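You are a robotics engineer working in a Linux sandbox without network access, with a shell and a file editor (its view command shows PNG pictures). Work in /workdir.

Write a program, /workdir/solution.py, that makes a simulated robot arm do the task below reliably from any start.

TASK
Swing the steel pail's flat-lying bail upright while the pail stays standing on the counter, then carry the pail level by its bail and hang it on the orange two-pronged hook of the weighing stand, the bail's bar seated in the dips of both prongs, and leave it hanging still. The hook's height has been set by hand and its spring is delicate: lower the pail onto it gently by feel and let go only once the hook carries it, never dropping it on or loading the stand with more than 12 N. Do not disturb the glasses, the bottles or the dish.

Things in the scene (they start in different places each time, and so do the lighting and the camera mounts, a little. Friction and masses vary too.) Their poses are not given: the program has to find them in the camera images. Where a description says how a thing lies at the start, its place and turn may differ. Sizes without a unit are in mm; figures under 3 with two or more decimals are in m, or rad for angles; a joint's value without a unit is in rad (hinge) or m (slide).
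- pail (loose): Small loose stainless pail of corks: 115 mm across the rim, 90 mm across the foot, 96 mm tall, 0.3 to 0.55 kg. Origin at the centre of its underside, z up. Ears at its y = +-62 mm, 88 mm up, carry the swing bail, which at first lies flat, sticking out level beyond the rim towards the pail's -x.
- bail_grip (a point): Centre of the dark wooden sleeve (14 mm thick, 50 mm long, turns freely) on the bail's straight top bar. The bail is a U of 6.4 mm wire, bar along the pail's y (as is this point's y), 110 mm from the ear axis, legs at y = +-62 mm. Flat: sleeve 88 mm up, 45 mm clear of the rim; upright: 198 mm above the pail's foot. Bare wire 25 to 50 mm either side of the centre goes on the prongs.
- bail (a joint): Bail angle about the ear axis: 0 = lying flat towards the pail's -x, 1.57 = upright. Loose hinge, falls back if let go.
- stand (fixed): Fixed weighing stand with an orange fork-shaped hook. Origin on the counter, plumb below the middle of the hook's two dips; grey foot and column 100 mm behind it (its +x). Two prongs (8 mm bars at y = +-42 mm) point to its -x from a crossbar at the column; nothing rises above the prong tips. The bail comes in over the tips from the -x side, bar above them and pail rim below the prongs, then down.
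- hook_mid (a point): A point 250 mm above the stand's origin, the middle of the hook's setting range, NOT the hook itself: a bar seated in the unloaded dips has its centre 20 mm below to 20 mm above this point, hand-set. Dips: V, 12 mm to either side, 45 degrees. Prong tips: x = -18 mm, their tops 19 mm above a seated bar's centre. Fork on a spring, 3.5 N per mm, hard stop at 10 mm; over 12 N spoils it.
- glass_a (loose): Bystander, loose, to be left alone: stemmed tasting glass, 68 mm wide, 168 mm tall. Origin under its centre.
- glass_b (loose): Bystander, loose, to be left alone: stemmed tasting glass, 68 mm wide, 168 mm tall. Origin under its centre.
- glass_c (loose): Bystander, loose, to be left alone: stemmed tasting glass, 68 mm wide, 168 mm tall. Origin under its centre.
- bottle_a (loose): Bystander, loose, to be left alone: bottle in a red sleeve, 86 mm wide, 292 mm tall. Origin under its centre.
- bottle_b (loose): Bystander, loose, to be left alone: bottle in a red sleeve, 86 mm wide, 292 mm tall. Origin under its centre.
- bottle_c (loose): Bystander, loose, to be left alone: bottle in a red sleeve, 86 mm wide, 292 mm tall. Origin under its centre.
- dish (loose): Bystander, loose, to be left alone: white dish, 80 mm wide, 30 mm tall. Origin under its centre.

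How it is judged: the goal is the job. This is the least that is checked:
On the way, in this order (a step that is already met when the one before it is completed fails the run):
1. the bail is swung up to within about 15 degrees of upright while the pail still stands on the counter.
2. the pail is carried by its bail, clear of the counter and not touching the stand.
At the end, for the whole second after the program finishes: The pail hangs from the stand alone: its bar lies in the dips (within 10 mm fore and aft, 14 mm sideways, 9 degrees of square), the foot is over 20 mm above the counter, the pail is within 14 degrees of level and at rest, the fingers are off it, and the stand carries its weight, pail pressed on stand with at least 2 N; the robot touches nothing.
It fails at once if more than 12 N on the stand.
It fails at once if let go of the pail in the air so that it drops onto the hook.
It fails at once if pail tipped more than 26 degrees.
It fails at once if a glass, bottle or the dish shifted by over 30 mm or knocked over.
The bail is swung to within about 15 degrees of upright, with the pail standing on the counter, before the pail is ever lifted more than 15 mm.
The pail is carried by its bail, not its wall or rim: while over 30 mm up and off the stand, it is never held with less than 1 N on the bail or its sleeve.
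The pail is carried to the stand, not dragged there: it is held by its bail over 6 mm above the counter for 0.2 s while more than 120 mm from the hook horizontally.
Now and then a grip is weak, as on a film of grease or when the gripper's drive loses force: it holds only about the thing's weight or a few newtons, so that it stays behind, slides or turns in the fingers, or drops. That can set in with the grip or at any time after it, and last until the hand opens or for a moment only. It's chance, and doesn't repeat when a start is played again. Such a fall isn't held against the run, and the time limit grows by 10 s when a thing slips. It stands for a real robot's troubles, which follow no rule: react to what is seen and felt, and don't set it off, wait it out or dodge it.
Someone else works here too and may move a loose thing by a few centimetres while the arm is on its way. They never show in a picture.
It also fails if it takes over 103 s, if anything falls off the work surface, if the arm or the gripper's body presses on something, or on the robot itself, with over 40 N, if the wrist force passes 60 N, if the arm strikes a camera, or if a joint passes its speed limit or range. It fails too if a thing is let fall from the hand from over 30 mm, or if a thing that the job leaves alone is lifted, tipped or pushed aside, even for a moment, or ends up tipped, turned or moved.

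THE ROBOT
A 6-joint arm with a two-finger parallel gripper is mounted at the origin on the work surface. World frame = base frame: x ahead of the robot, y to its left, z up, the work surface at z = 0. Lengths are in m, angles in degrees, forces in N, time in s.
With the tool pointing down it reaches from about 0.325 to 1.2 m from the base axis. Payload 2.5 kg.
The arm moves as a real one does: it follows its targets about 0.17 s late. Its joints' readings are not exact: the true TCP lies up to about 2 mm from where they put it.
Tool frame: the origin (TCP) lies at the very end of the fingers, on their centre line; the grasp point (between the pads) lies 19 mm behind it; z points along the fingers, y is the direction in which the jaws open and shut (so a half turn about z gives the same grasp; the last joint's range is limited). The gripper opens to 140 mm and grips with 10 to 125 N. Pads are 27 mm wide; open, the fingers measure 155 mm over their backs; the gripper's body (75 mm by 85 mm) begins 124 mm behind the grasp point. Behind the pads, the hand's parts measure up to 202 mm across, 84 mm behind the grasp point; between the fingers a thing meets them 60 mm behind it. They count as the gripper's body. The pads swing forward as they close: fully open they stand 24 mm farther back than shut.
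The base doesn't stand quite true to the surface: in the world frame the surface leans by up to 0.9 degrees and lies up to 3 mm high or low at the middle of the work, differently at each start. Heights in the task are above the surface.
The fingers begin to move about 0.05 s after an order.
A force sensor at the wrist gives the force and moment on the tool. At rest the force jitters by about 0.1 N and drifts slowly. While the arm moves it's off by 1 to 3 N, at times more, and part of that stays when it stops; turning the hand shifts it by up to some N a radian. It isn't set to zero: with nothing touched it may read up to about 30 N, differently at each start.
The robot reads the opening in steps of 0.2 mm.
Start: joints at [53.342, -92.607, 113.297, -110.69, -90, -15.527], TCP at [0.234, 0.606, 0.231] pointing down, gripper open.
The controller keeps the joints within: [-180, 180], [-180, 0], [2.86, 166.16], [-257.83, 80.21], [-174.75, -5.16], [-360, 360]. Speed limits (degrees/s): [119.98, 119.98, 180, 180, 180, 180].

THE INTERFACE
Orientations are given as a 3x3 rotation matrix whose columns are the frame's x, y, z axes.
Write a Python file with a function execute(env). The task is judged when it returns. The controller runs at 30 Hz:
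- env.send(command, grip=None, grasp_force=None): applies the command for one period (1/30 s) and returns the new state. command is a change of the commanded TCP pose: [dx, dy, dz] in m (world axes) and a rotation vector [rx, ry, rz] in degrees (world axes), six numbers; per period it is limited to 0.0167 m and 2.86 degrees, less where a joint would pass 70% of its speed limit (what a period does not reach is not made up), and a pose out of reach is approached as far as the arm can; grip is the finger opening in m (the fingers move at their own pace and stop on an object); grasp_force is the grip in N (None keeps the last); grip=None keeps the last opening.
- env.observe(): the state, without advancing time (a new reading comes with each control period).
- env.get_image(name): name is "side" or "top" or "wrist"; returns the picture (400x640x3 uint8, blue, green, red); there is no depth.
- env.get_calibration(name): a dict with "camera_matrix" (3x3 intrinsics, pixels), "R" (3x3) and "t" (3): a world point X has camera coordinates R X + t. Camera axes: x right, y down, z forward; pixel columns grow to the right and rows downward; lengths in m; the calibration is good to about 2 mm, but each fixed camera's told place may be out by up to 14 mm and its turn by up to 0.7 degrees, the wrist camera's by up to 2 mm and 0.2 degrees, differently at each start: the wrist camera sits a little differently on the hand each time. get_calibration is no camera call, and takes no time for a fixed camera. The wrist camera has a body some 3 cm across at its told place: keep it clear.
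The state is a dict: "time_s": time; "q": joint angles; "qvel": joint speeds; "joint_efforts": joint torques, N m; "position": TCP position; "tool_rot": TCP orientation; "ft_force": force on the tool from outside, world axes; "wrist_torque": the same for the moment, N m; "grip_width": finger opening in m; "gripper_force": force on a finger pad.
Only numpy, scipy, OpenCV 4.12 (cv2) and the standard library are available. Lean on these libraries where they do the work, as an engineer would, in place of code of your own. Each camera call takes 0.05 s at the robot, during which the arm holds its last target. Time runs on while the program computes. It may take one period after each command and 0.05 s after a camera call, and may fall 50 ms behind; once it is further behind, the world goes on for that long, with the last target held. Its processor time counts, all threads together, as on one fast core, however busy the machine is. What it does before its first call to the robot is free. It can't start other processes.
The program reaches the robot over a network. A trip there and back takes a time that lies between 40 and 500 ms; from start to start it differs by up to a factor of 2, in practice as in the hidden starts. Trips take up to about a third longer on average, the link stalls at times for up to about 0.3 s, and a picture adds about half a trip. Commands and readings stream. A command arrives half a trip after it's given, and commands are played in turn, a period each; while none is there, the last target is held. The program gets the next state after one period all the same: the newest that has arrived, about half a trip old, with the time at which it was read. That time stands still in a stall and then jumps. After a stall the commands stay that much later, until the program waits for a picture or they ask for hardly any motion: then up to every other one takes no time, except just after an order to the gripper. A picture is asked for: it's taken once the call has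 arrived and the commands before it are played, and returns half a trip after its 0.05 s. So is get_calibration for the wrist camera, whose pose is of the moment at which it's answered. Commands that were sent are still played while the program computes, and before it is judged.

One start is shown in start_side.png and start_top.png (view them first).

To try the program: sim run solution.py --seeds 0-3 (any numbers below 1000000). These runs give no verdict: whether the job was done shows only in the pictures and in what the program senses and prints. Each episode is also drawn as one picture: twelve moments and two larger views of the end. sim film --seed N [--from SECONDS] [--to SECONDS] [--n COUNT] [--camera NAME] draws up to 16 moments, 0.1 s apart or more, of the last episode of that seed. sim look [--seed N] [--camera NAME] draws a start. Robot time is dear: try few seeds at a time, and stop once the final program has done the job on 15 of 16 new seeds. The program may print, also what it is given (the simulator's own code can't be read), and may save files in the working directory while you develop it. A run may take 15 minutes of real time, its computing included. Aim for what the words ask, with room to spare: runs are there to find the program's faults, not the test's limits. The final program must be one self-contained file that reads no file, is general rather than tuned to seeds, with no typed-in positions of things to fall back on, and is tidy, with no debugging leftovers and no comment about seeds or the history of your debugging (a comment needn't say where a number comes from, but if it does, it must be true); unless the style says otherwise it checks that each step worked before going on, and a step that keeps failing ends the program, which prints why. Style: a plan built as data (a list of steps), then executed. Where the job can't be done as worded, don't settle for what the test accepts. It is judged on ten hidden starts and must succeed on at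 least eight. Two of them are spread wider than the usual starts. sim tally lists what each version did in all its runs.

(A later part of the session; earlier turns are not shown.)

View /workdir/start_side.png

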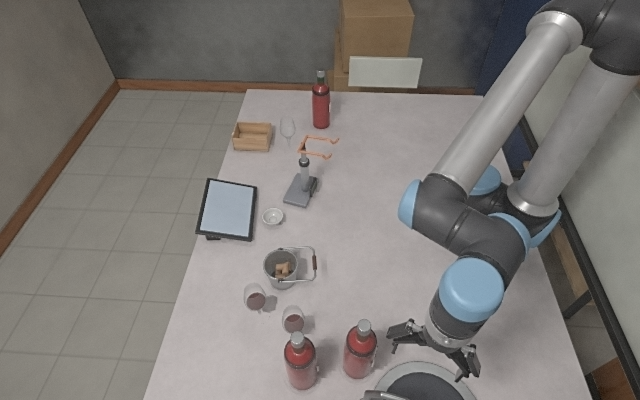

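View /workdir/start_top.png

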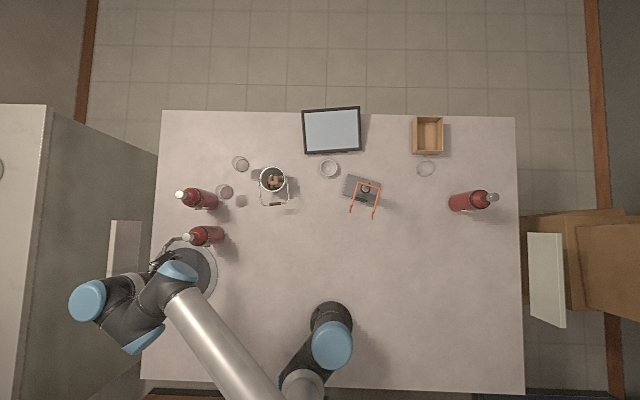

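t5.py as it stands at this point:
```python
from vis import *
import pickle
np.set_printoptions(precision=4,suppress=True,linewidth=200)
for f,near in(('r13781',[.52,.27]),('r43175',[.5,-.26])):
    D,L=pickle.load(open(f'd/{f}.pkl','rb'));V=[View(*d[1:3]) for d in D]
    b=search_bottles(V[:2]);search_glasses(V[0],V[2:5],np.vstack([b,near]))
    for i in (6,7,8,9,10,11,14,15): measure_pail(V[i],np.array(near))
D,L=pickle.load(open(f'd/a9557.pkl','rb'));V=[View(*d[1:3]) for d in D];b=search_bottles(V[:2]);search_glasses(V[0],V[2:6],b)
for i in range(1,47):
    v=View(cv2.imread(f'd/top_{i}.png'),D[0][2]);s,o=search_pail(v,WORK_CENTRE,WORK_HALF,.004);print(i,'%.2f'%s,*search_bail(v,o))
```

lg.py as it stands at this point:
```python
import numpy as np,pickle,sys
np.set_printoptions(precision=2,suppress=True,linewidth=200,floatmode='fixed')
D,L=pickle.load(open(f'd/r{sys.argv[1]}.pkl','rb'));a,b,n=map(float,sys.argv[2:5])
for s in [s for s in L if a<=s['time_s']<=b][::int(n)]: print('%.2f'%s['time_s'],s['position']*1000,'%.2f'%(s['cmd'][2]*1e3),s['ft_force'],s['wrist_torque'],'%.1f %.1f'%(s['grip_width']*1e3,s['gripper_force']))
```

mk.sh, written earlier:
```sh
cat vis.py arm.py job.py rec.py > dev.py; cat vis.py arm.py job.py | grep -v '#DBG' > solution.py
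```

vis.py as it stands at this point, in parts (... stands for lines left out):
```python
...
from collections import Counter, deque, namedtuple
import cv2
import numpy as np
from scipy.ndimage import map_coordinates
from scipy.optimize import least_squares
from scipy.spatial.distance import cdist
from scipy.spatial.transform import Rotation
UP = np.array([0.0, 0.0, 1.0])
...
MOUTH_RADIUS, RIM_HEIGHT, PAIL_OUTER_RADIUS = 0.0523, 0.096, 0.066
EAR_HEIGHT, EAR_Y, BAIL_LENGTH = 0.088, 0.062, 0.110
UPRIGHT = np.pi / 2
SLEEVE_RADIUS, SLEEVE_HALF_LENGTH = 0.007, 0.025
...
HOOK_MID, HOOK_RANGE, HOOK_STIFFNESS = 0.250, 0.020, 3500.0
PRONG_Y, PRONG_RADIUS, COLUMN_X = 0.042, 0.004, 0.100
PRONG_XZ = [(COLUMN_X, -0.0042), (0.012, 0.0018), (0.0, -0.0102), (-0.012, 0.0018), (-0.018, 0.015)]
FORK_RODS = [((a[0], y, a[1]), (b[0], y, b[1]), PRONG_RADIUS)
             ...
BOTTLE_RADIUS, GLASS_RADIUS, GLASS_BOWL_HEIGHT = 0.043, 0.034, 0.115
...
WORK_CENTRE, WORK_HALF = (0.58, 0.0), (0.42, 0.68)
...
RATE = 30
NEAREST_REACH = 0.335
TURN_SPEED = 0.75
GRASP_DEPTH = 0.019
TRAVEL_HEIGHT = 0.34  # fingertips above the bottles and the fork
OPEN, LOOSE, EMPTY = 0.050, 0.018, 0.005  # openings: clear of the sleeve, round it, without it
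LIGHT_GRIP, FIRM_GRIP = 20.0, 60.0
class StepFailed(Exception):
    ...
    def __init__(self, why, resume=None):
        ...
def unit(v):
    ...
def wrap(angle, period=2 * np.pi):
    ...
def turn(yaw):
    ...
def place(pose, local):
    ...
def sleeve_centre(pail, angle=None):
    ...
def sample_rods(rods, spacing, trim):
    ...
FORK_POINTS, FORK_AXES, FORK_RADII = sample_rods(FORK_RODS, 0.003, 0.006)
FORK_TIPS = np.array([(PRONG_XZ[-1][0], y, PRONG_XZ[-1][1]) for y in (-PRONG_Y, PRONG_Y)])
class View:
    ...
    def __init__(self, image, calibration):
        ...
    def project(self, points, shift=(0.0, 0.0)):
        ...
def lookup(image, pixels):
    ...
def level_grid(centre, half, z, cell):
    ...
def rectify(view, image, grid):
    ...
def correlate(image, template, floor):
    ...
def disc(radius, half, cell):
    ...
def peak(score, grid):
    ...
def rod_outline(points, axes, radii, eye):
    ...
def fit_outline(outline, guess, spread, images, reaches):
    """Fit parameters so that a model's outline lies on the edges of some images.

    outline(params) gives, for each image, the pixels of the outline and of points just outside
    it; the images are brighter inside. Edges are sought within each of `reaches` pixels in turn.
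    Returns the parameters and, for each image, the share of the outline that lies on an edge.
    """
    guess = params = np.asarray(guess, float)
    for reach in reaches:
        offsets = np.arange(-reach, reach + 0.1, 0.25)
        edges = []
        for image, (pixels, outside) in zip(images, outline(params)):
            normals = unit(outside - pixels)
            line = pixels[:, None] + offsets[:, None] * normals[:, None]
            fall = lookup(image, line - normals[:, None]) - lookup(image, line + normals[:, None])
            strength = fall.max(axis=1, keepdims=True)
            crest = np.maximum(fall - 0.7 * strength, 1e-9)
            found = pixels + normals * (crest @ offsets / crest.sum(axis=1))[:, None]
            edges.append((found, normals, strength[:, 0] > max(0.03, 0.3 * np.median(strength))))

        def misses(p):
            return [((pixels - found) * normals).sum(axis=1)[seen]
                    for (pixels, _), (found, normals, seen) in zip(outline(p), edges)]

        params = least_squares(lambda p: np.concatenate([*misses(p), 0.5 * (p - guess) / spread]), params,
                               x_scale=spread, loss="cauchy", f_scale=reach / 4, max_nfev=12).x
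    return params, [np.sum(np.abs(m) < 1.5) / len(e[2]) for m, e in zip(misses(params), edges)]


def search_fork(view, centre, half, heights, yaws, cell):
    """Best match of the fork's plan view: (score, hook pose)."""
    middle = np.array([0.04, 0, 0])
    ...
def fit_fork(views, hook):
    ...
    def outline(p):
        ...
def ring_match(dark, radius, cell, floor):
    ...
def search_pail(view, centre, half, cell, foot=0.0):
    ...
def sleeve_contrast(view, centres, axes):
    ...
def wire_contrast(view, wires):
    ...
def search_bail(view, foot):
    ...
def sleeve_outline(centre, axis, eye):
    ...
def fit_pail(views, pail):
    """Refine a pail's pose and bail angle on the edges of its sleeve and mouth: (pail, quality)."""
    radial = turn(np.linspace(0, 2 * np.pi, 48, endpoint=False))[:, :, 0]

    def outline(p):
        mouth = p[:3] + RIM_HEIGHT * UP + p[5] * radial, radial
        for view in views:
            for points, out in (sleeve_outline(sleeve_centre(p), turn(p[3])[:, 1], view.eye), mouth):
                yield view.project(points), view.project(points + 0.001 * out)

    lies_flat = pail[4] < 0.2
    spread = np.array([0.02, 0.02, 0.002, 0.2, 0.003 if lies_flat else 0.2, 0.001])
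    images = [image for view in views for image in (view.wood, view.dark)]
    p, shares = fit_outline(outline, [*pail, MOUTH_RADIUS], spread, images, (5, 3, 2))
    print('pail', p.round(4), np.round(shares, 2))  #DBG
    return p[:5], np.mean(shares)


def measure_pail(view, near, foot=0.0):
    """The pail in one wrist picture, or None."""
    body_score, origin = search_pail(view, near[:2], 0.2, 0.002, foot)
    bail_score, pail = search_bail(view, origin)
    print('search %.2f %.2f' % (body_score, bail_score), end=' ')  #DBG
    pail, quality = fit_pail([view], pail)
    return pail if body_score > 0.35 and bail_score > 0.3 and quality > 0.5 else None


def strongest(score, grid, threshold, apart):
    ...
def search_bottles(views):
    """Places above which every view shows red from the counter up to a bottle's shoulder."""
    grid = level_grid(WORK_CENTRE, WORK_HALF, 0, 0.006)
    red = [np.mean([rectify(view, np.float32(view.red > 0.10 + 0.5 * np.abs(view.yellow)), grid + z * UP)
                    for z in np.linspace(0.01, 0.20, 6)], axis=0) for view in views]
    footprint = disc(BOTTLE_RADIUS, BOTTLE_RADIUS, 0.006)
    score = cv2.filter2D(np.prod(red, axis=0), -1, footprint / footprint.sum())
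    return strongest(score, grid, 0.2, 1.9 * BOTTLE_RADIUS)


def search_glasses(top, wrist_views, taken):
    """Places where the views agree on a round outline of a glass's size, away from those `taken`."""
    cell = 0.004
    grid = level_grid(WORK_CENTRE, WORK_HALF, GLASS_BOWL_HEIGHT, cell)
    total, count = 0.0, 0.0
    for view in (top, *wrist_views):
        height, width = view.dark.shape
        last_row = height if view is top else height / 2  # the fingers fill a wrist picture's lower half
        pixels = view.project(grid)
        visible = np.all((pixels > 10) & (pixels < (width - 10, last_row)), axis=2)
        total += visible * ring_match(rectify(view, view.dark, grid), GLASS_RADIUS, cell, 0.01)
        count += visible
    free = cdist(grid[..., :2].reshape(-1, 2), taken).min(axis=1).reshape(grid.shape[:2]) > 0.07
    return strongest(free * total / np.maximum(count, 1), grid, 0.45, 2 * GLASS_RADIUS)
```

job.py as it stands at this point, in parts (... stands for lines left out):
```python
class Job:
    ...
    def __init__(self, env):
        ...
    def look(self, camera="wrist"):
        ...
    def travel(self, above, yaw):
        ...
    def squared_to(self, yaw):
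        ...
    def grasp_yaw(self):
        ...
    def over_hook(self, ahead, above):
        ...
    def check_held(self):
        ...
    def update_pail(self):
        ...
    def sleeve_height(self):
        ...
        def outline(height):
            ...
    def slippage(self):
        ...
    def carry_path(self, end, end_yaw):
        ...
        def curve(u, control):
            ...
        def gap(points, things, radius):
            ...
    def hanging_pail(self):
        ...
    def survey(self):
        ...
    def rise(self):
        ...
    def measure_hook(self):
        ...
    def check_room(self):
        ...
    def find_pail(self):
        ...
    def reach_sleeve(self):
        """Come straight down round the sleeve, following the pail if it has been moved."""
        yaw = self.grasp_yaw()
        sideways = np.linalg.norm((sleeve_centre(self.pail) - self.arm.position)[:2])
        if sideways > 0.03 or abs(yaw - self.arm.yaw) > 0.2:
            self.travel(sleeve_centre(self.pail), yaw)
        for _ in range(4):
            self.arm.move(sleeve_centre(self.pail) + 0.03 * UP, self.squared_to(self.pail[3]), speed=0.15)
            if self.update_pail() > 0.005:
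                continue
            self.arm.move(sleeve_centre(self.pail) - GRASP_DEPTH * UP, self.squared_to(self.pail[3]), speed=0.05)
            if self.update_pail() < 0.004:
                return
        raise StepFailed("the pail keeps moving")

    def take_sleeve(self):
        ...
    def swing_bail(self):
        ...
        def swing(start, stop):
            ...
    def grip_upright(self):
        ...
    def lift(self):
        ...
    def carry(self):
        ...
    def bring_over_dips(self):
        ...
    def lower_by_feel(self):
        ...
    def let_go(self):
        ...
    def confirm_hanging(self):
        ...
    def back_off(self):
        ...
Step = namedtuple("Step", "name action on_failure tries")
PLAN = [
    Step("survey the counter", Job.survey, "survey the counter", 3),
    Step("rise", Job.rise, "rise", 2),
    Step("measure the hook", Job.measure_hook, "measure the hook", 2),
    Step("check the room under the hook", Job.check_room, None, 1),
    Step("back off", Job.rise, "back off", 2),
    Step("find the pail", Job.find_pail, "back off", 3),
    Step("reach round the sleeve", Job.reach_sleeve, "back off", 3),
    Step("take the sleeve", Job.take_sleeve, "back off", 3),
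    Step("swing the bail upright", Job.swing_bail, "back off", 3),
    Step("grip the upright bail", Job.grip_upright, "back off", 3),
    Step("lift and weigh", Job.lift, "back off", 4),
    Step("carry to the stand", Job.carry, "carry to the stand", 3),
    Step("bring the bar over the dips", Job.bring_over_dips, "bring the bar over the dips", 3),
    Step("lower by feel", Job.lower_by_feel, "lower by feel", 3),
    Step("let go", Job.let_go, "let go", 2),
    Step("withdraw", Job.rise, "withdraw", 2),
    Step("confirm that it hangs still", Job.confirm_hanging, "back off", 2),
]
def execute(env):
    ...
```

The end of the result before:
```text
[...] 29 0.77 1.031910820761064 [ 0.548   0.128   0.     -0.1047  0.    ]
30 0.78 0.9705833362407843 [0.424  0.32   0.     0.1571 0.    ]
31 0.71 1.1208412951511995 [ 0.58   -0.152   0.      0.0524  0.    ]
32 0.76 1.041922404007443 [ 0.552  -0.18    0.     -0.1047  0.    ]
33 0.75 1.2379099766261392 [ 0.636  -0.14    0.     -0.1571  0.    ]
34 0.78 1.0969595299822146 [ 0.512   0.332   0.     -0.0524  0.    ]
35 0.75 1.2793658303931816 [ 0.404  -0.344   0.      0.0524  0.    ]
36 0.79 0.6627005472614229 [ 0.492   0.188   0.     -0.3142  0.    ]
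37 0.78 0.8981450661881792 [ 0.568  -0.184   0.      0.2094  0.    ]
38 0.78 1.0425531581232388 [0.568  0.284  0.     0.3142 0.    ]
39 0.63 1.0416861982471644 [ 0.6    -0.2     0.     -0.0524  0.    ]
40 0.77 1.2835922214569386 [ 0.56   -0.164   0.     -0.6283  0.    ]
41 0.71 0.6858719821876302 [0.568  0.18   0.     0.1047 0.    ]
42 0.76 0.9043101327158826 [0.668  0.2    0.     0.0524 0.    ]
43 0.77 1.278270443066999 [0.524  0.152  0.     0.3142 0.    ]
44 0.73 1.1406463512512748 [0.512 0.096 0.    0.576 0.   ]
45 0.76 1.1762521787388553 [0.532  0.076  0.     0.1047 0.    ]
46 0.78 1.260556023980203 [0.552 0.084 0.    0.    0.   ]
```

```bash
cd /workdir; python3 - <<'E'
s=open('vis.py').read()
s=s.replace('''        params = least_squares(lambda p: np.concatenate([*misses(p), 0.5 * (p - guess) / spread]), params,
                               x_scale=spread, loss="cauchy", f_scale=reach / 4, max_nfev=12).x
''','''        def residuals(p):
            scale = reach / 3  # misses much larger than this are outliers and stop pulling
            return np.r_[scale * np.arctan(np.concatenate(misses(p)) / scale), 0.5 * (p - guess) / spread]

        params = least_squares(residuals, params, x_scale=spread, max_nfev=10).x
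''')
s=s.replace("images, (5, 3, 2))","images, (7, 4, 2))")
s=s.replace("""    p, shares = fit_outline(outline, [*pail, MOUTH_RADIUS]""","""    guess = [*pail[:4], 0 if lies_flat else pail[4], MOUTH_RADIUS]
    p, shares = fit_outline(outline, guess""").replace("else 0.2, 0.001])","else 0.2, 0.0002])").replace("0.0523","0.052")
s=s.replace("""    pail, quality = fit_pail([view], pail)
""","""    pail, _ = fit_pail([view], pail)
    pail, quality = fit_pail([view], [*pail[:2], foot, *pail[3:]])
""")
s=s.replace("cv2.filter2D(np.prod(red, axis=0), -1","cv2.filter2D(np.prod(red, axis=0) ** 2, -1").replace("0.2, 1.9 * BOTTLE_RADIUS)","0.1, 2.2 * BOTTLE_RADIUS)[:3]").replace("grid, 0.45, 2 *","grid, 0.7, 2 *")
open('vis.py','w').write(s)
s=open('job.py').read()
s=s.replace("""            if self.update_pail() < 0.004:
                return
""","""            aimed_at = self.pail
            if self.update_pail() < 0.007:
                self.pail = aimed_at  # measured with less of it hidden by the fingers
                return
""")
open('job.py','w').write(s)
E
sh mk.sh; python3 t5.py | head -22; sim run dev.py --seeds 2-4
```

```text
  peak 0.71 [ 0.544 -0.534]  peak 0.49 [0.454 0.57 ]  peak 0.34 [0.544 0.612]  peak 0.13 [ 0.556 -0.63 ]
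  peak 0.78 [0.648 0.408]  peak 0.76 [0.604 0.504]
search 0.79 1.39 pail [ 0.5237  0.2754 -0.0008 -0.1644 -0.0004  0.052 ] [1.   0.98]
pail [ 0.5237  0.2754 -0.0008 -0.1644 -0.0004  0.052 ] [1.   0.98]
search 0.70 1.27 pail [ 0.5398  0.2656 -0.001  -0.1668 -0.0018  0.0519] [0.98 0.96]
pail [ 0.54    0.2704  0.0051 -0.1471 -0.0009  0.0522] [0.85 0.62]
search 0.65 1.10 pail [ 0.5399  0.2674 -0.0001 -0.1578 -0.001   0.0522] [0.95 0.69]
pail [ 0.5399  0.2674 -0.0001 -0.1582 -0.0011  0.0522] [0.95 0.69]
search 0.58 1.09 pail [ 0.5397  0.2656 -0.001  -0.1623 -0.0019  0.0518] [0.95 0.83]
pail [ 0.5397  0.2656 -0.001  -0.1622 -0.0019  0.0518] [0.95 0.83]
search 0.69 1.23 pail [ 0.5428  0.2686  0.0097 -0.1738  0.0003  0.0525] [0.85 0.69]
pail [ 0.543   0.2687  0.0075 -0.1658  0.0001  0.0524] [0.8  0.58]
search 0.68 1.30 pail [ 0.5424  0.2685  0.0107 -0.1776 -0.      0.0526] [0.8  0.71]
pail [ 0.5428  0.2672  0.0086 -0.1822 -0.0007  0.0527] [0.82 0.67]
search 0.71 1.26 pail [ 0.5403  0.2705  0.0054 -0.1467 -0.0008  0.0523] [0.85 0.69]
pail [ 0.5403  0.2706  0.0052 -0.1458 -0.0008  0.0523] [0.85 0.69]
search 0.76 1.42 pail [ 0.5406  0.2667 -0.0001 -0.164  -0.0007  0.052 ] [1.   0.83]
pail [ 0.5406  0.2667 -0.0001 -0.164  -0.0007  0.052 ] [1.   0.83]
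  peak 0.80 [ 0.556 -0.528]  peak 0.51 [0.4   0.534]  peak 0.35 [0.532 0.6  ]  peak 0.10 [ 0.568 -0.624]
  peak 0.75 [0.68  0.376]  peak 0.71 [0.576 0.488]
search 0.81 1.35 pail [ 0.5589 -0.26   -0.0038  0.2188 -0.0007  0.0519] [1.   0.98]
pail [ 0.5589 -0.26   -0.0038  0.2188 -0.0007  0.0519] [1.   0.98]
seed 2: ran (65.1 s, 1.53 s of it while the program computed)
  peaks (forces smoothed over 0.04 s; joint_speed as a share of its limit): {'wrist_N': 4.78, 'joint_speed': 0.48}; upsets: ['pail was moved 19 mm at 20.1 s']
  printed:
    == 0.0 survey the counter
      peak 0.71 [ 0.544 -0.534]  peak 0.49 [0.454 0.57 ]  peak 0.34 [0.544 0.612]  peak 0.13 [ 0.556 -0.63 ]
    survey 0.8599518537521362 [ 0.518  -0.1676  0.25   -0.3142] 0.7777932029423374 [ 0.536   0.28    0.     -0.1571  0.    ]
    == 0.8 rise
    == 2.6 measure the hook
    fork [ 0.5099 -0.1694  0.2529 -0.2659 -0.0032  0.0142 -0.0001 -0.0017 -0.0003] [1. 1. 1.]
    == 14.2 check the room under the hook
      peak 0.78 [0.648 0.408]  peak 0.76 [0.604 0.504]
    nearest glass 0.5936586596319734
    == 14.2 back off
    == 15.1 find the pail
    search 0.74 1.41 pail [ 0.525   0.2802  0.0085 -0.1628 -0.0002  0.0525] [0.85 0.85]
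    pail [ 0.525   0.2802  0.0084 -0.1627 -0.0002  0.0525] [0.85 0.85]
    == 18.6 reach round the sleeve
    search 0.59 1.13 pail [ 0.5401  0.2673 -0.0014 -0.1682 -0.0015  0.0518] [0.95 0.85]
    pail [ 0.5401  0.2673 -0.0014 -0.1681 -0.0015  0.0518] [0.95 0.85]
    search 0.60 1.20 pail [ 0.5401  0.2681 -0.0008 -0.1613 -0.0013  0.052 ] [0.95 0.77]
    pail [ 0.54    0.2669 -0.0011 -0.1712 -0.0014  0.0519] [0.95 0.81]
    pail [ 0.54    0.2671 -0.0013 -0.1684 -0.0029  0.0518] [0.95 0.85 0.95 0.85]
    search 0.54 1.19 pail [ 0.5396  0.2668 -0.0011 -0.1691 -0.0026  0.0519] [0.95 0.77]
    pail [ 0.5396  0.2669 -0.0011 -0.169  -0.0026  0.0519] [0.95 0.77]
    pail [ 0.5398  0.2673 -0.0012 -0.1659 -0.0036  0.0517] [0.92 0.85 0.95 0.75]
    == 24.7 take the sleeve
    == 25.7 swing the bail upright
    == 29.7 grip the upright bail
    sleeve height [0.0324] [np.float64(0.5)]
    == 31.5 lift and weigh
    sleeve height [0.0259] [np.float64(0.5)]
    weight 4.358430913851546 0.0065253141464676374 58.38794969022274
    'lift and weigh' failed: poor grip: 4.4 N lifted, 7 mm slipped. Going on from 'grip the upright bail'.
    == 34.7 grip the upright bail
    sleeve height [0.0335] [np.float64(0.6666666666666666)]
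    == 36.8 lift and weigh
    sleeve height [0.033] [np.float64(0.5)]
    weight 4.37969235989361 0.0004726782120234585 58.368982672691345
    == 39.0 carry to the stand
    path [0.542  0.2668 0.2297] [0.347  0.1466 0.2297] [ 0.452  -0.1536  0.2297] [0.2067 0.0766 0.044  0.024  0.0365 0.0365]
    == 44.6 bring the bar over the dips
    == 48.0 lower by feel
    sleeve height [0.0316] [np.float64(0.6666666666666666)]
    touch -5.60335858824218
    excess [-1.444   1.0794 -0.1178] -5.60335858824218
    excess [-0.3803  0.1651 -0.2574] -5.637004649536398
    == 59.9 let go
    == 61.1 withdraw
    == 62.4 confirm that it hangs still
    search 0.67 0.76 pail [ 0.5097 -0.1681  0.0535 -0.2753  1.5765  0.0518] [0.85 0.88]
    pail [ 0.5097 -0.1681  0.0535 -0.2742  1.5766  0.0518] [0.85 0.9 ]
    HANG [ 0.1365  1.1883 -1.4745] -0.4790008987408863
    search 0.67 0.77 pail [ 0.5097 -0.168   0.0535 -0.2794  1.5765  0.0518] [0.88 0.9 ]
    pail [ 0.5097 -0.1681  0.0535 -0.2785  1.5766  0.0518] [0.85 0.9 ]
    HANG [ 0.1605  1.207  -1.4754] -0.7220295623399562
    The pail hangs on the hook.
    d/r13781.pkl
seed 3: ran (51.03 s, 1.43 s of it while the program computed)
  peaks (forces smoothed over 0.04 s; joint_speed as a share of its limit): {'wrist_N': 4.71, 'joint_speed': 0.48}; upsets: ['pail was moved 25 mm at 17.6 s']
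  printed:
    == 0.0 survey the counter
      peak 0.80 [ 0.556 -0.528]  peak 0.51 [0.4   0.534]  peak 0.35 [0.532 0.6  ]  peak 0.10 [ 0.568 -0.624]
    survey 0.8443488478660583 [ 0.5489  0.2043  0.25   -0.2094] 0.7872768852944977 [ 0.56   -0.268   0.      0.2094  0.    ]
    == 0.6 rise
    == 2.3 measure the hook
    fork [ 0.5538  0.2118  0.2362 -0.2009  0.0033  0.0114  0.0009 -0.0002 -0.0002] [1.   1.   0.97]
    == 13.1 check the room under the hook
      peak 0.75 [0.68  0.376]  peak 0.71 [0.576 0.488]
    nearest glass 0.20712786784917714
    == 13.1 back off
    == 14.0 find the pail
    search 0.79 1.31 pail [ 0.5603 -0.2589 -0.0024  0.2254 -0.0005  0.0519] [1.   0.96]
    pail [ 0.5603 -0.2589 -0.0024  0.2256 -0.0005  0.0519] [1.   0.96]
    == 16.7 reach round the sleeve
    search 0.73 1.23 pail [ 0.5468 -0.2373 -0.0044  0.2116 -0.0014  0.0521] [0.88 0.98]
    pail [ 0.5468 -0.2373 -0.0044  0.2112 -0.0013  0.0521] [0.85 0.98]
    search 0.66 1.10 pail [ 0.5459 -0.2357  0.0052  0.1837 -0.0008  0.0525] [0.8  0.56]
    pail [ 0.5453 -0.2348  0.0061  0.2257 -0.0003  0.0524] [0.62 0.58]
    pail [ 0.5456 -0.2361  0.0053  0.1929 -0.0016  0.0529] [0.52 0.77 0.57 0.67]
    search 0.60 1.10 pail [ 0.5456 -0.2327 -0.      0.2262 -0.0012  0.0522] [0.85 0.48]
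    pail [ 0.5457 -0.2327 -0.      0.2257 -0.0011  0.0522] [0.85 0.44]
    == 21.9 take the sleeve
    == 22.6 swing the bail upright
    == 26.3 grip the upright bail
    sleeve height [0.0277] [np.float64(0.5)]
    == 27.7 lift and weigh
    sleeve height [0.0285] [np.float64(0.6666666666666666)]
    weight 4.003410351249962 -0.000764175425260985 59.04461458325386
    == 29.6 carry to the stand
    path [ 0.5475 -0.2357  0.2363] [0.2813 0.174  0.2363] [0.495  0.2238 0.2363] [0.1834 0.1396 0.044  0.0244 0.0365 0.0365]
    == 35.5 bring the bar over the dips
    == 38.8 lower by feel
    sleeve height [0.0288] [np.float64(0.5)]
    touch 4.019349479445323
    excess [-3.0155 -0.195   1.5462] 4.019349479445323
    excess [-0.5024  0.28    0.0392] 4.461126971715995
    == 46.3 let go
    == 47.4 withdraw
    == 48.7 confirm that it hangs still
    search 0.65 0.71 pail [ 0.5552  0.2091  0.0359 -0.1917  1.5546  0.0518] [0.9  0.85]
    pail [ 0.5552  0.2092  0.0359 -0.1919  1.5546  0.0518] [0.9  0.85]
    HANG [ 0.1426 -2.3209 -2.2918] 0.516428782771469
    search 0.65 0.71 pail [ 0.5553  0.2092  0.0356 -0.1929  1.5543  0.0518] [0.78 0.9 ]
    pail [ 0.5553  0.2092  0.0356 -0.1928  1.5543  0.0518] [0.78 0.88]
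    HANG [ 0.2443 -2.2225 -2.5976] 0.4655576361198398
    The pail hangs on the hook.
    d/r43175.pkl
seed 4: ran (56.78 s, 1.32 s of it while the program computed)
  peaks (forces smoothed over 0.04 s; joint_speed as a share of its limit): {'wrist_N': 5.53, 'joint_speed': 0.47}
  printed:
    == 0.0 survey the counter
      peak 0.60 [ 0.562 -0.492]  peak 0.24 [0.466 0.558]  peak 0.19 [0.562 0.552]
    survey 0.8689331412315369 [ 0.5329 -0.2237  0.25   -0.2094] 0.7669559233857351 [ 0.624   0.18    0.     -0.6807  0.    ]
    == 0.7 rise
    == 2.5 measure the hook
    fork [ 0.5417 -0.2335  0.2551 -0.191   0.0107  0.0123  0.0009  0.     -0.0003] [1.   0.99 1.  ]
    == 13.6 check the room under the hook
    
    nearest glass inf
    == 13.7 back off
    == 14.6 find the pail
    search 0.77 1.20 pail [ 0.635   0.1799 -0.0033 -0.6156 -0.0006  0.052 ] [1.   0.96]
    pail [ 0.635   0.1799 -0.0033 -0.6156 -0.0006  0.052 ] [1.   0.96]
    == 18.0 reach round the sleeve
    search 0.59 1.14 pail [ 0.6349  0.1792 -0.0031 -0.6105 -0.0012  0.052 ] [0.95 0.83]
    pail [ 0.6349  0.1792 -0.0031 -0.6105 -0.0012  0.052 ] [0.95 0.83]
    pail [ 0.6349  0.1795 -0.0029 -0.6111 -0.0006  0.0519] [1.   0.96 0.95 0.83]
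    search 0.61 1.23 pail [ 0.6348  0.179  -0.003  -0.6077 -0.0021  0.052 ] [0.95 0.71]
    pail [ 0.6348  0.179  -0.003  -0.6076 -0.0021  0.052 ] [0.95 0.71]
    pail [ 0.6349  0.1794 -0.0027 -0.6087 -0.0003  0.0519] [1.   0.98 0.95 0.71]
    == 22.1 take the sleeve
    == 23.0 swing the bail upright
    == 26.8 grip the upright bail
    sleeve height [0.0249] [np.float64(0.6666666666666666)]
    == 28.2 lift and weigh
    sleeve height [0.0243] [np.float64(0.5)]
    weight 5.193209317900809 0.0006347992082881976 58.35589461028576
    == 30.3 carry to the stand
    path [0.6366 0.1784 0.2281] [ 0.3197 -0.0819  0.2281] [ 0.4828 -0.2221  0.2281] [0.1723 9.     0.044  0.0244 0.0365 0.0365]
    == 36.0 bring the bar over the dips
    == 39.6 lower by feel
    sleeve height [0.0233] [np.float64(0.6666666666666666)]
    touch -7.308951466507701
    excess [ 0.6761  0.497  -0.5896] -7.308951466507701
    excess [-0.0359  0.224  -0.0948] -7.477406448333723
    == 51.8 let go
    == 52.9 withdraw
    == 54.2 confirm that it hangs still
    search 0.67 0.75 pail [ 0.5412 -0.2328  0.0532  2.9463  1.5577  0.0519] [0.92 0.9 ]
    pail [ 0.5413 -0.2328  0.0532  2.9461  1.5579  0.0519] [0.92 0.9 ]
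    HANG [ 0.8232  0.5451 -3.9248] -0.25737888208694176
    search 0.67 0.76 pail [ 0.5413 -0.2327  0.0534  2.9351  1.5608  0.0519] [0.78 0.9 ]
    pail [ 0.5413 -0.2327  0.0534  2.9336  1.5609  0.0519] [0.78 0.9 ]
    HANG [ 0.5268  0.6094 -3.6637] -0.9706826451414625
    The pail hangs on the hook.
    d/r74274.pkl
seed 2 drawn, picture: /workdir/pics/film_8_2.png
seed 3 drawn, picture: /workdir/pics/film_8_3.png
seed 4 drawn, picture: /workdir/pics/film_8_4.png
3 run
```

View /workdir/pics/film_8_4.png

```bash
cd /workdir; python3 -c "
import cv2,numpy as np,pickle
I=[]
for f in (13781,43175,74274):
  D,L=pickle.load(open(f'd/r{f}.pkl','rb'))
  I+=[cv2.resize(d[1][100:290,295:365],None,fx=4.5,fy=4.5,interpolation=cv2.INTER_CUBIC) for d in D if d[3]['grip_width']<.015]
I.append(I[0]*0)
cv2.imwrite('m.png',np.vstack([np.hstack(I[:6]),np.hstack(I[6:12])]))"; python3 lg.py 43175 38.5 48 5
```

View /workdir/m.png

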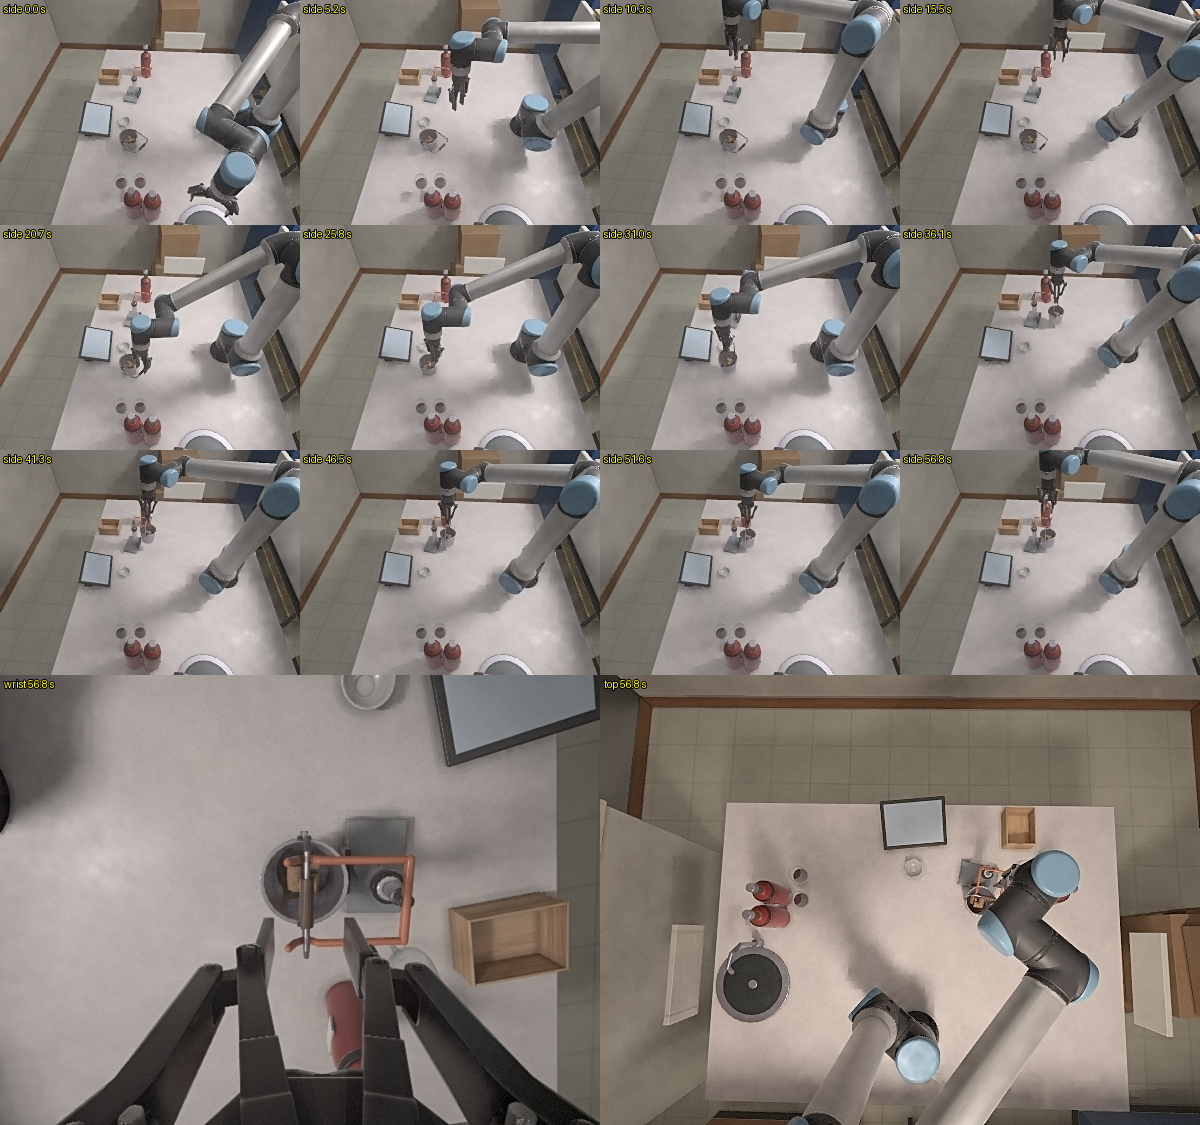

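```text
38.50 [549.87 212.48 258.80] 259.19 [ 3.77 -0.16 -3.40] [ 0.03 -0.12 -0.02] 9.8 59.1
38.67 [552.63 211.93 258.77] 259.19 [ 3.66 -0.10 -3.57] [ 0.03 -0.11 -0.03] 9.8 59.1
39.13 [553.48 211.78 258.81] 259.19 [ 3.55  0.08 -3.64] [ 0.04 -0.06 -0.03] 9.8 59.1
39.30 [553.49 211.77 258.82] 259.19 [ 3.67  0.03 -3.74] [ 0.04 -0.08 -0.02] 9.8 59.1
39.47 [553.49 211.77 258.78] 259.19 [ 3.52  0.02 -3.80] [ 0.05 -0.09 -0.04] 9.8 59.1
39.64 [553.50 211.75 258.80] 258.65 [ 3.54  0.10 -3.67] [ 0.04 -0.07 -0.03] 9.8 59.1
39.80 [553.52 211.77 258.62] 257.32 [ 3.50 -0.04 -3.65] [ 0.03 -0.10 -0.04] 9.8 59.1
39.96 [553.47 211.78 257.64] 255.99 [ 3.39 -0.12 -3.66] [ 0.03 -0.09 -0.02] 9.8 59.1
40.14 [553.48 211.77 256.27] 254.76 [ 3.60 -0.17 -3.74] [ 0.04 -0.08 -0.03] 9.8 59.1
40.30 [553.49 211.78 255.11] 253.54 [ 3.61  0.15 -3.81] [ 0.04 -0.08 -0.03] 9.8 59.1
40.47 [553.48 211.78 253.84] 252.25 [ 3.58 -0.13 -3.77] [ 0.04 -0.08 -0.01] 9.8 59.1
40.63 [553.51 211.75 252.62] 250.97 [ 3.35 -0.03 -3.71] [ 0.04 -0.09 -0.02] 9.8 59.1
40.80 [553.45 211.78 251.30] 249.72 [ 3.49  0.11 -3.51] [ 0.04 -0.08 -0.03] 9.8 59.1
40.96 [553.50 211.77 250.14] 248.48 [ 3.64  0.04 -3.56] [ 0.04 -0.09 -0.03] 9.8 59.1
41.10 [553.49 211.77 249.08] 247.23 [ 3.48 -0.11 -3.56] [ 0.05 -0.08 -0.02] 9.8 59.1
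41.30 [553.48 211.76 247.70] 246.17 [ 3.58 -0.13 -3.55] [ 0.04 -0.07 -0.02] 9.8 59.1
41.47 [553.47 211.79 246.55] 244.92 [ 3.68 -0.22 -3.59] [ 0.03 -0.08 -0.02] 9.8 59.1
41.63 [553.47 211.75 245.33] 243.67 [ 3.45  0.07 -3.74] [ 0.05 -0.08 -0.02] 9.8 59.1
41.80 [553.49 211.75 244.07] 242.45 [ 3.71 -0.21 -3.65] [ 0.04 -0.09 -0.02] 9.8 59.1
41.96 [553.49 211.77 242.88] 241.27 [ 3.65  0.06 -3.48] [ 0.04 -0.08 -0.03] 9.8 59.1
42.14 [553.45 211.78 241.50] 240.02 [ 3.63 -0.03 -3.82] [ 0.02 -0.09 -0.03] 9.8 59.1
42.30 [553.47 211.77 240.40] 238.83 [ 3.50 -0.06 -3.65] [ 0.03 -0.08 -0.03] 9.8 59.1
42.46 [553.46 211.75 239.20] 237.67 [ 3.75 -0.03 -3.87] [ 0.03 -0.08 -0.03] 9.8 59.1
42.63 [553.49 211.78 237.97] 236.33 [ 3.37  0.16 -3.53] [ 0.04 -0.08 -0.02] 9.8 59.1
42.80 [553.49 211.76 236.79] 235.15 [ 3.80 -0.19 -3.66] [ 0.03 -0.08 -0.02] 9.8 59.1
42.97 [553.49 211.76 235.57] 233.90 [ 3.59  0.08 -3.67] [ 0.03 -0.08 -0.03] 9.8 59.1
43.13 [553.47 211.77 234.28] 232.73 [ 3.67 -0.11 -3.68] [ 0.04 -0.08 -0.02] 9.8 59.1
43.30 [553.47 211.77 233.07] 231.53 [ 3.68  0.17 -3.49] [ 0.04 -0.08 -0.03] 9.8 59.1
43.47 [553.47 211.76 231.94] 230.32 [ 3.43 -0.15 -3.40] [ 0.04 -0.08 -0.02] 9.8 59.1
43.63 [553.47 211.75 230.72] 229.09 [ 3.75 -0.22 -3.65] [ 0.04 -0.09 -0.03] 9.8 59.1
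43.80 [553.44 211.76 229.46] 228.03 [ 3.35 -0.02 -3.84] [ 0.04 -0.08 -0.03] 9.8 59.1
43.96 [553.47 211.75 228.33] 226.70 [ 3.48 -0.14 -3.72] [ 0.03 -0.08 -0.03] 9.8 59.1
44.12 [553.47 211.78 227.20] 225.54 [ 3.62  0.03 -3.73] [ 0.03 -0.07 -0.02] 9.8 59.1
44.30 [553.47 211.75 225.90] 224.26 [ 3.59  0.06 -3.70] [ 0.03 -0.09 -0.02] 9.8 59.1
44.47 [553.45 211.78 224.67] 223.15 [ 3.51  0.11 -3.63] [ 0.04 -0.08 -0.02] 9.8 59.1
44.62 [553.46 211.76 223.52] 222.15 [ 3.57  0.21 -3.46] [ 0.04 -0.02 -0.02] 9.8 59.1
44.80 [553.48 211.82 222.47] 221.37 [ 2.65  0.09 -1.22] [ 0.09  0.32 -0.01] 9.8 59.4
44.97 [553.58 211.81 221.76] 221.21 [ 1.23 -0.17  0.78] [ 0.07  0.66 -0.01] 9.8 59.6
45.12 [553.60 211.81 221.33] 221.21 [ 0.73 -0.10  2.00] [ 0.06  0.90 -0.02] 9.8 59.7
45.30 [553.59 211.80 221.21] 221.21 [ 0.60 -0.18  2.30] [ 0.05  0.96 -0.01] 9.8 59.7
45.48 [553.62 211.80 221.21] 221.21 [ 0.43 -0.11  2.30] [ 0.05  0.96 -0.01] 9.8 59.7
45.63 [553.60 211.80 221.19] 221.63 [ 0.48 -0.10  2.40] [ 0.04  0.99 -0.01] 9.8 59.7
45.80 [553.51 211.81 221.42] 221.65 [1.91 0.11 1.74] [ 0.14  0.53 -0.02] 9.8 59.6
45.97 [553.39 211.80 221.63] 221.65 [2.80 0.35 0.88] [ 0.20  0.16 -0.03] 9.8 59.5
46.13 [553.40 211.81 221.70] 221.65 [2.91 0.37 0.83] [ 0.22  0.09 -0.03] 9.8 59.5
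46.30 [553.38 211.82 221.68] 221.65 [3.06 0.37 0.76] [ 0.22  0.07 -0.03] 9.8 59.5
46.48 [553.38 211.82 221.66] 221.65 [3.10 0.22 0.74] [ 0.21  0.08 -0.03] 9.8 59.5
46.63 [553.37 211.82 221.66] 221.65 [3.07 0.24 0.79] [ 0.22  0.07 -0.03] 9.8 59.5
46.80 [553.36 211.80 221.66] 221.65 [2.94 0.35 0.63] [ 0.22  0.10 -0.04] 10.3 53.6
46.97 [553.36 211.79 221.63] 221.65 [3.34 0.28 0.08] [ 0.19  0.02 -0.03] 13.1 11.7
47.12 [553.38 211.77 221.65] 221.65 [ 3.57 -0.11  0.18] [ 0.00 -0.06 -0.03] 15.6 0.0
47.30 [553.40 211.74 221.66] 221.65 [ 3.56 -0.04  0.12] [ 0.01 -0.05 -0.03] 25.9 0.0
47.47 [553.40 211.76 221.64] 221.65 [3.61 0.01 0.13] [ 0.01 -0.04 -0.02] 49.9 0.0
47.63 [553.38 211.76 221.66] 229.28 [ 3.50 -0.12  0.10] [ 0.01 -0.06 -0.02] 49.9 0.0
47.80 [553.21 211.71 223.79] 262.67 [ 3.74 -0.47 -1.20] [ 0.00 -0.05 -0.03] 49.9 0.0
47.97 [553.14 211.73 242.27] 307.43 [ 3.88 -0.61 -1.63] [ 0.00 -0.05 -0.04] 49.9 0.0
```

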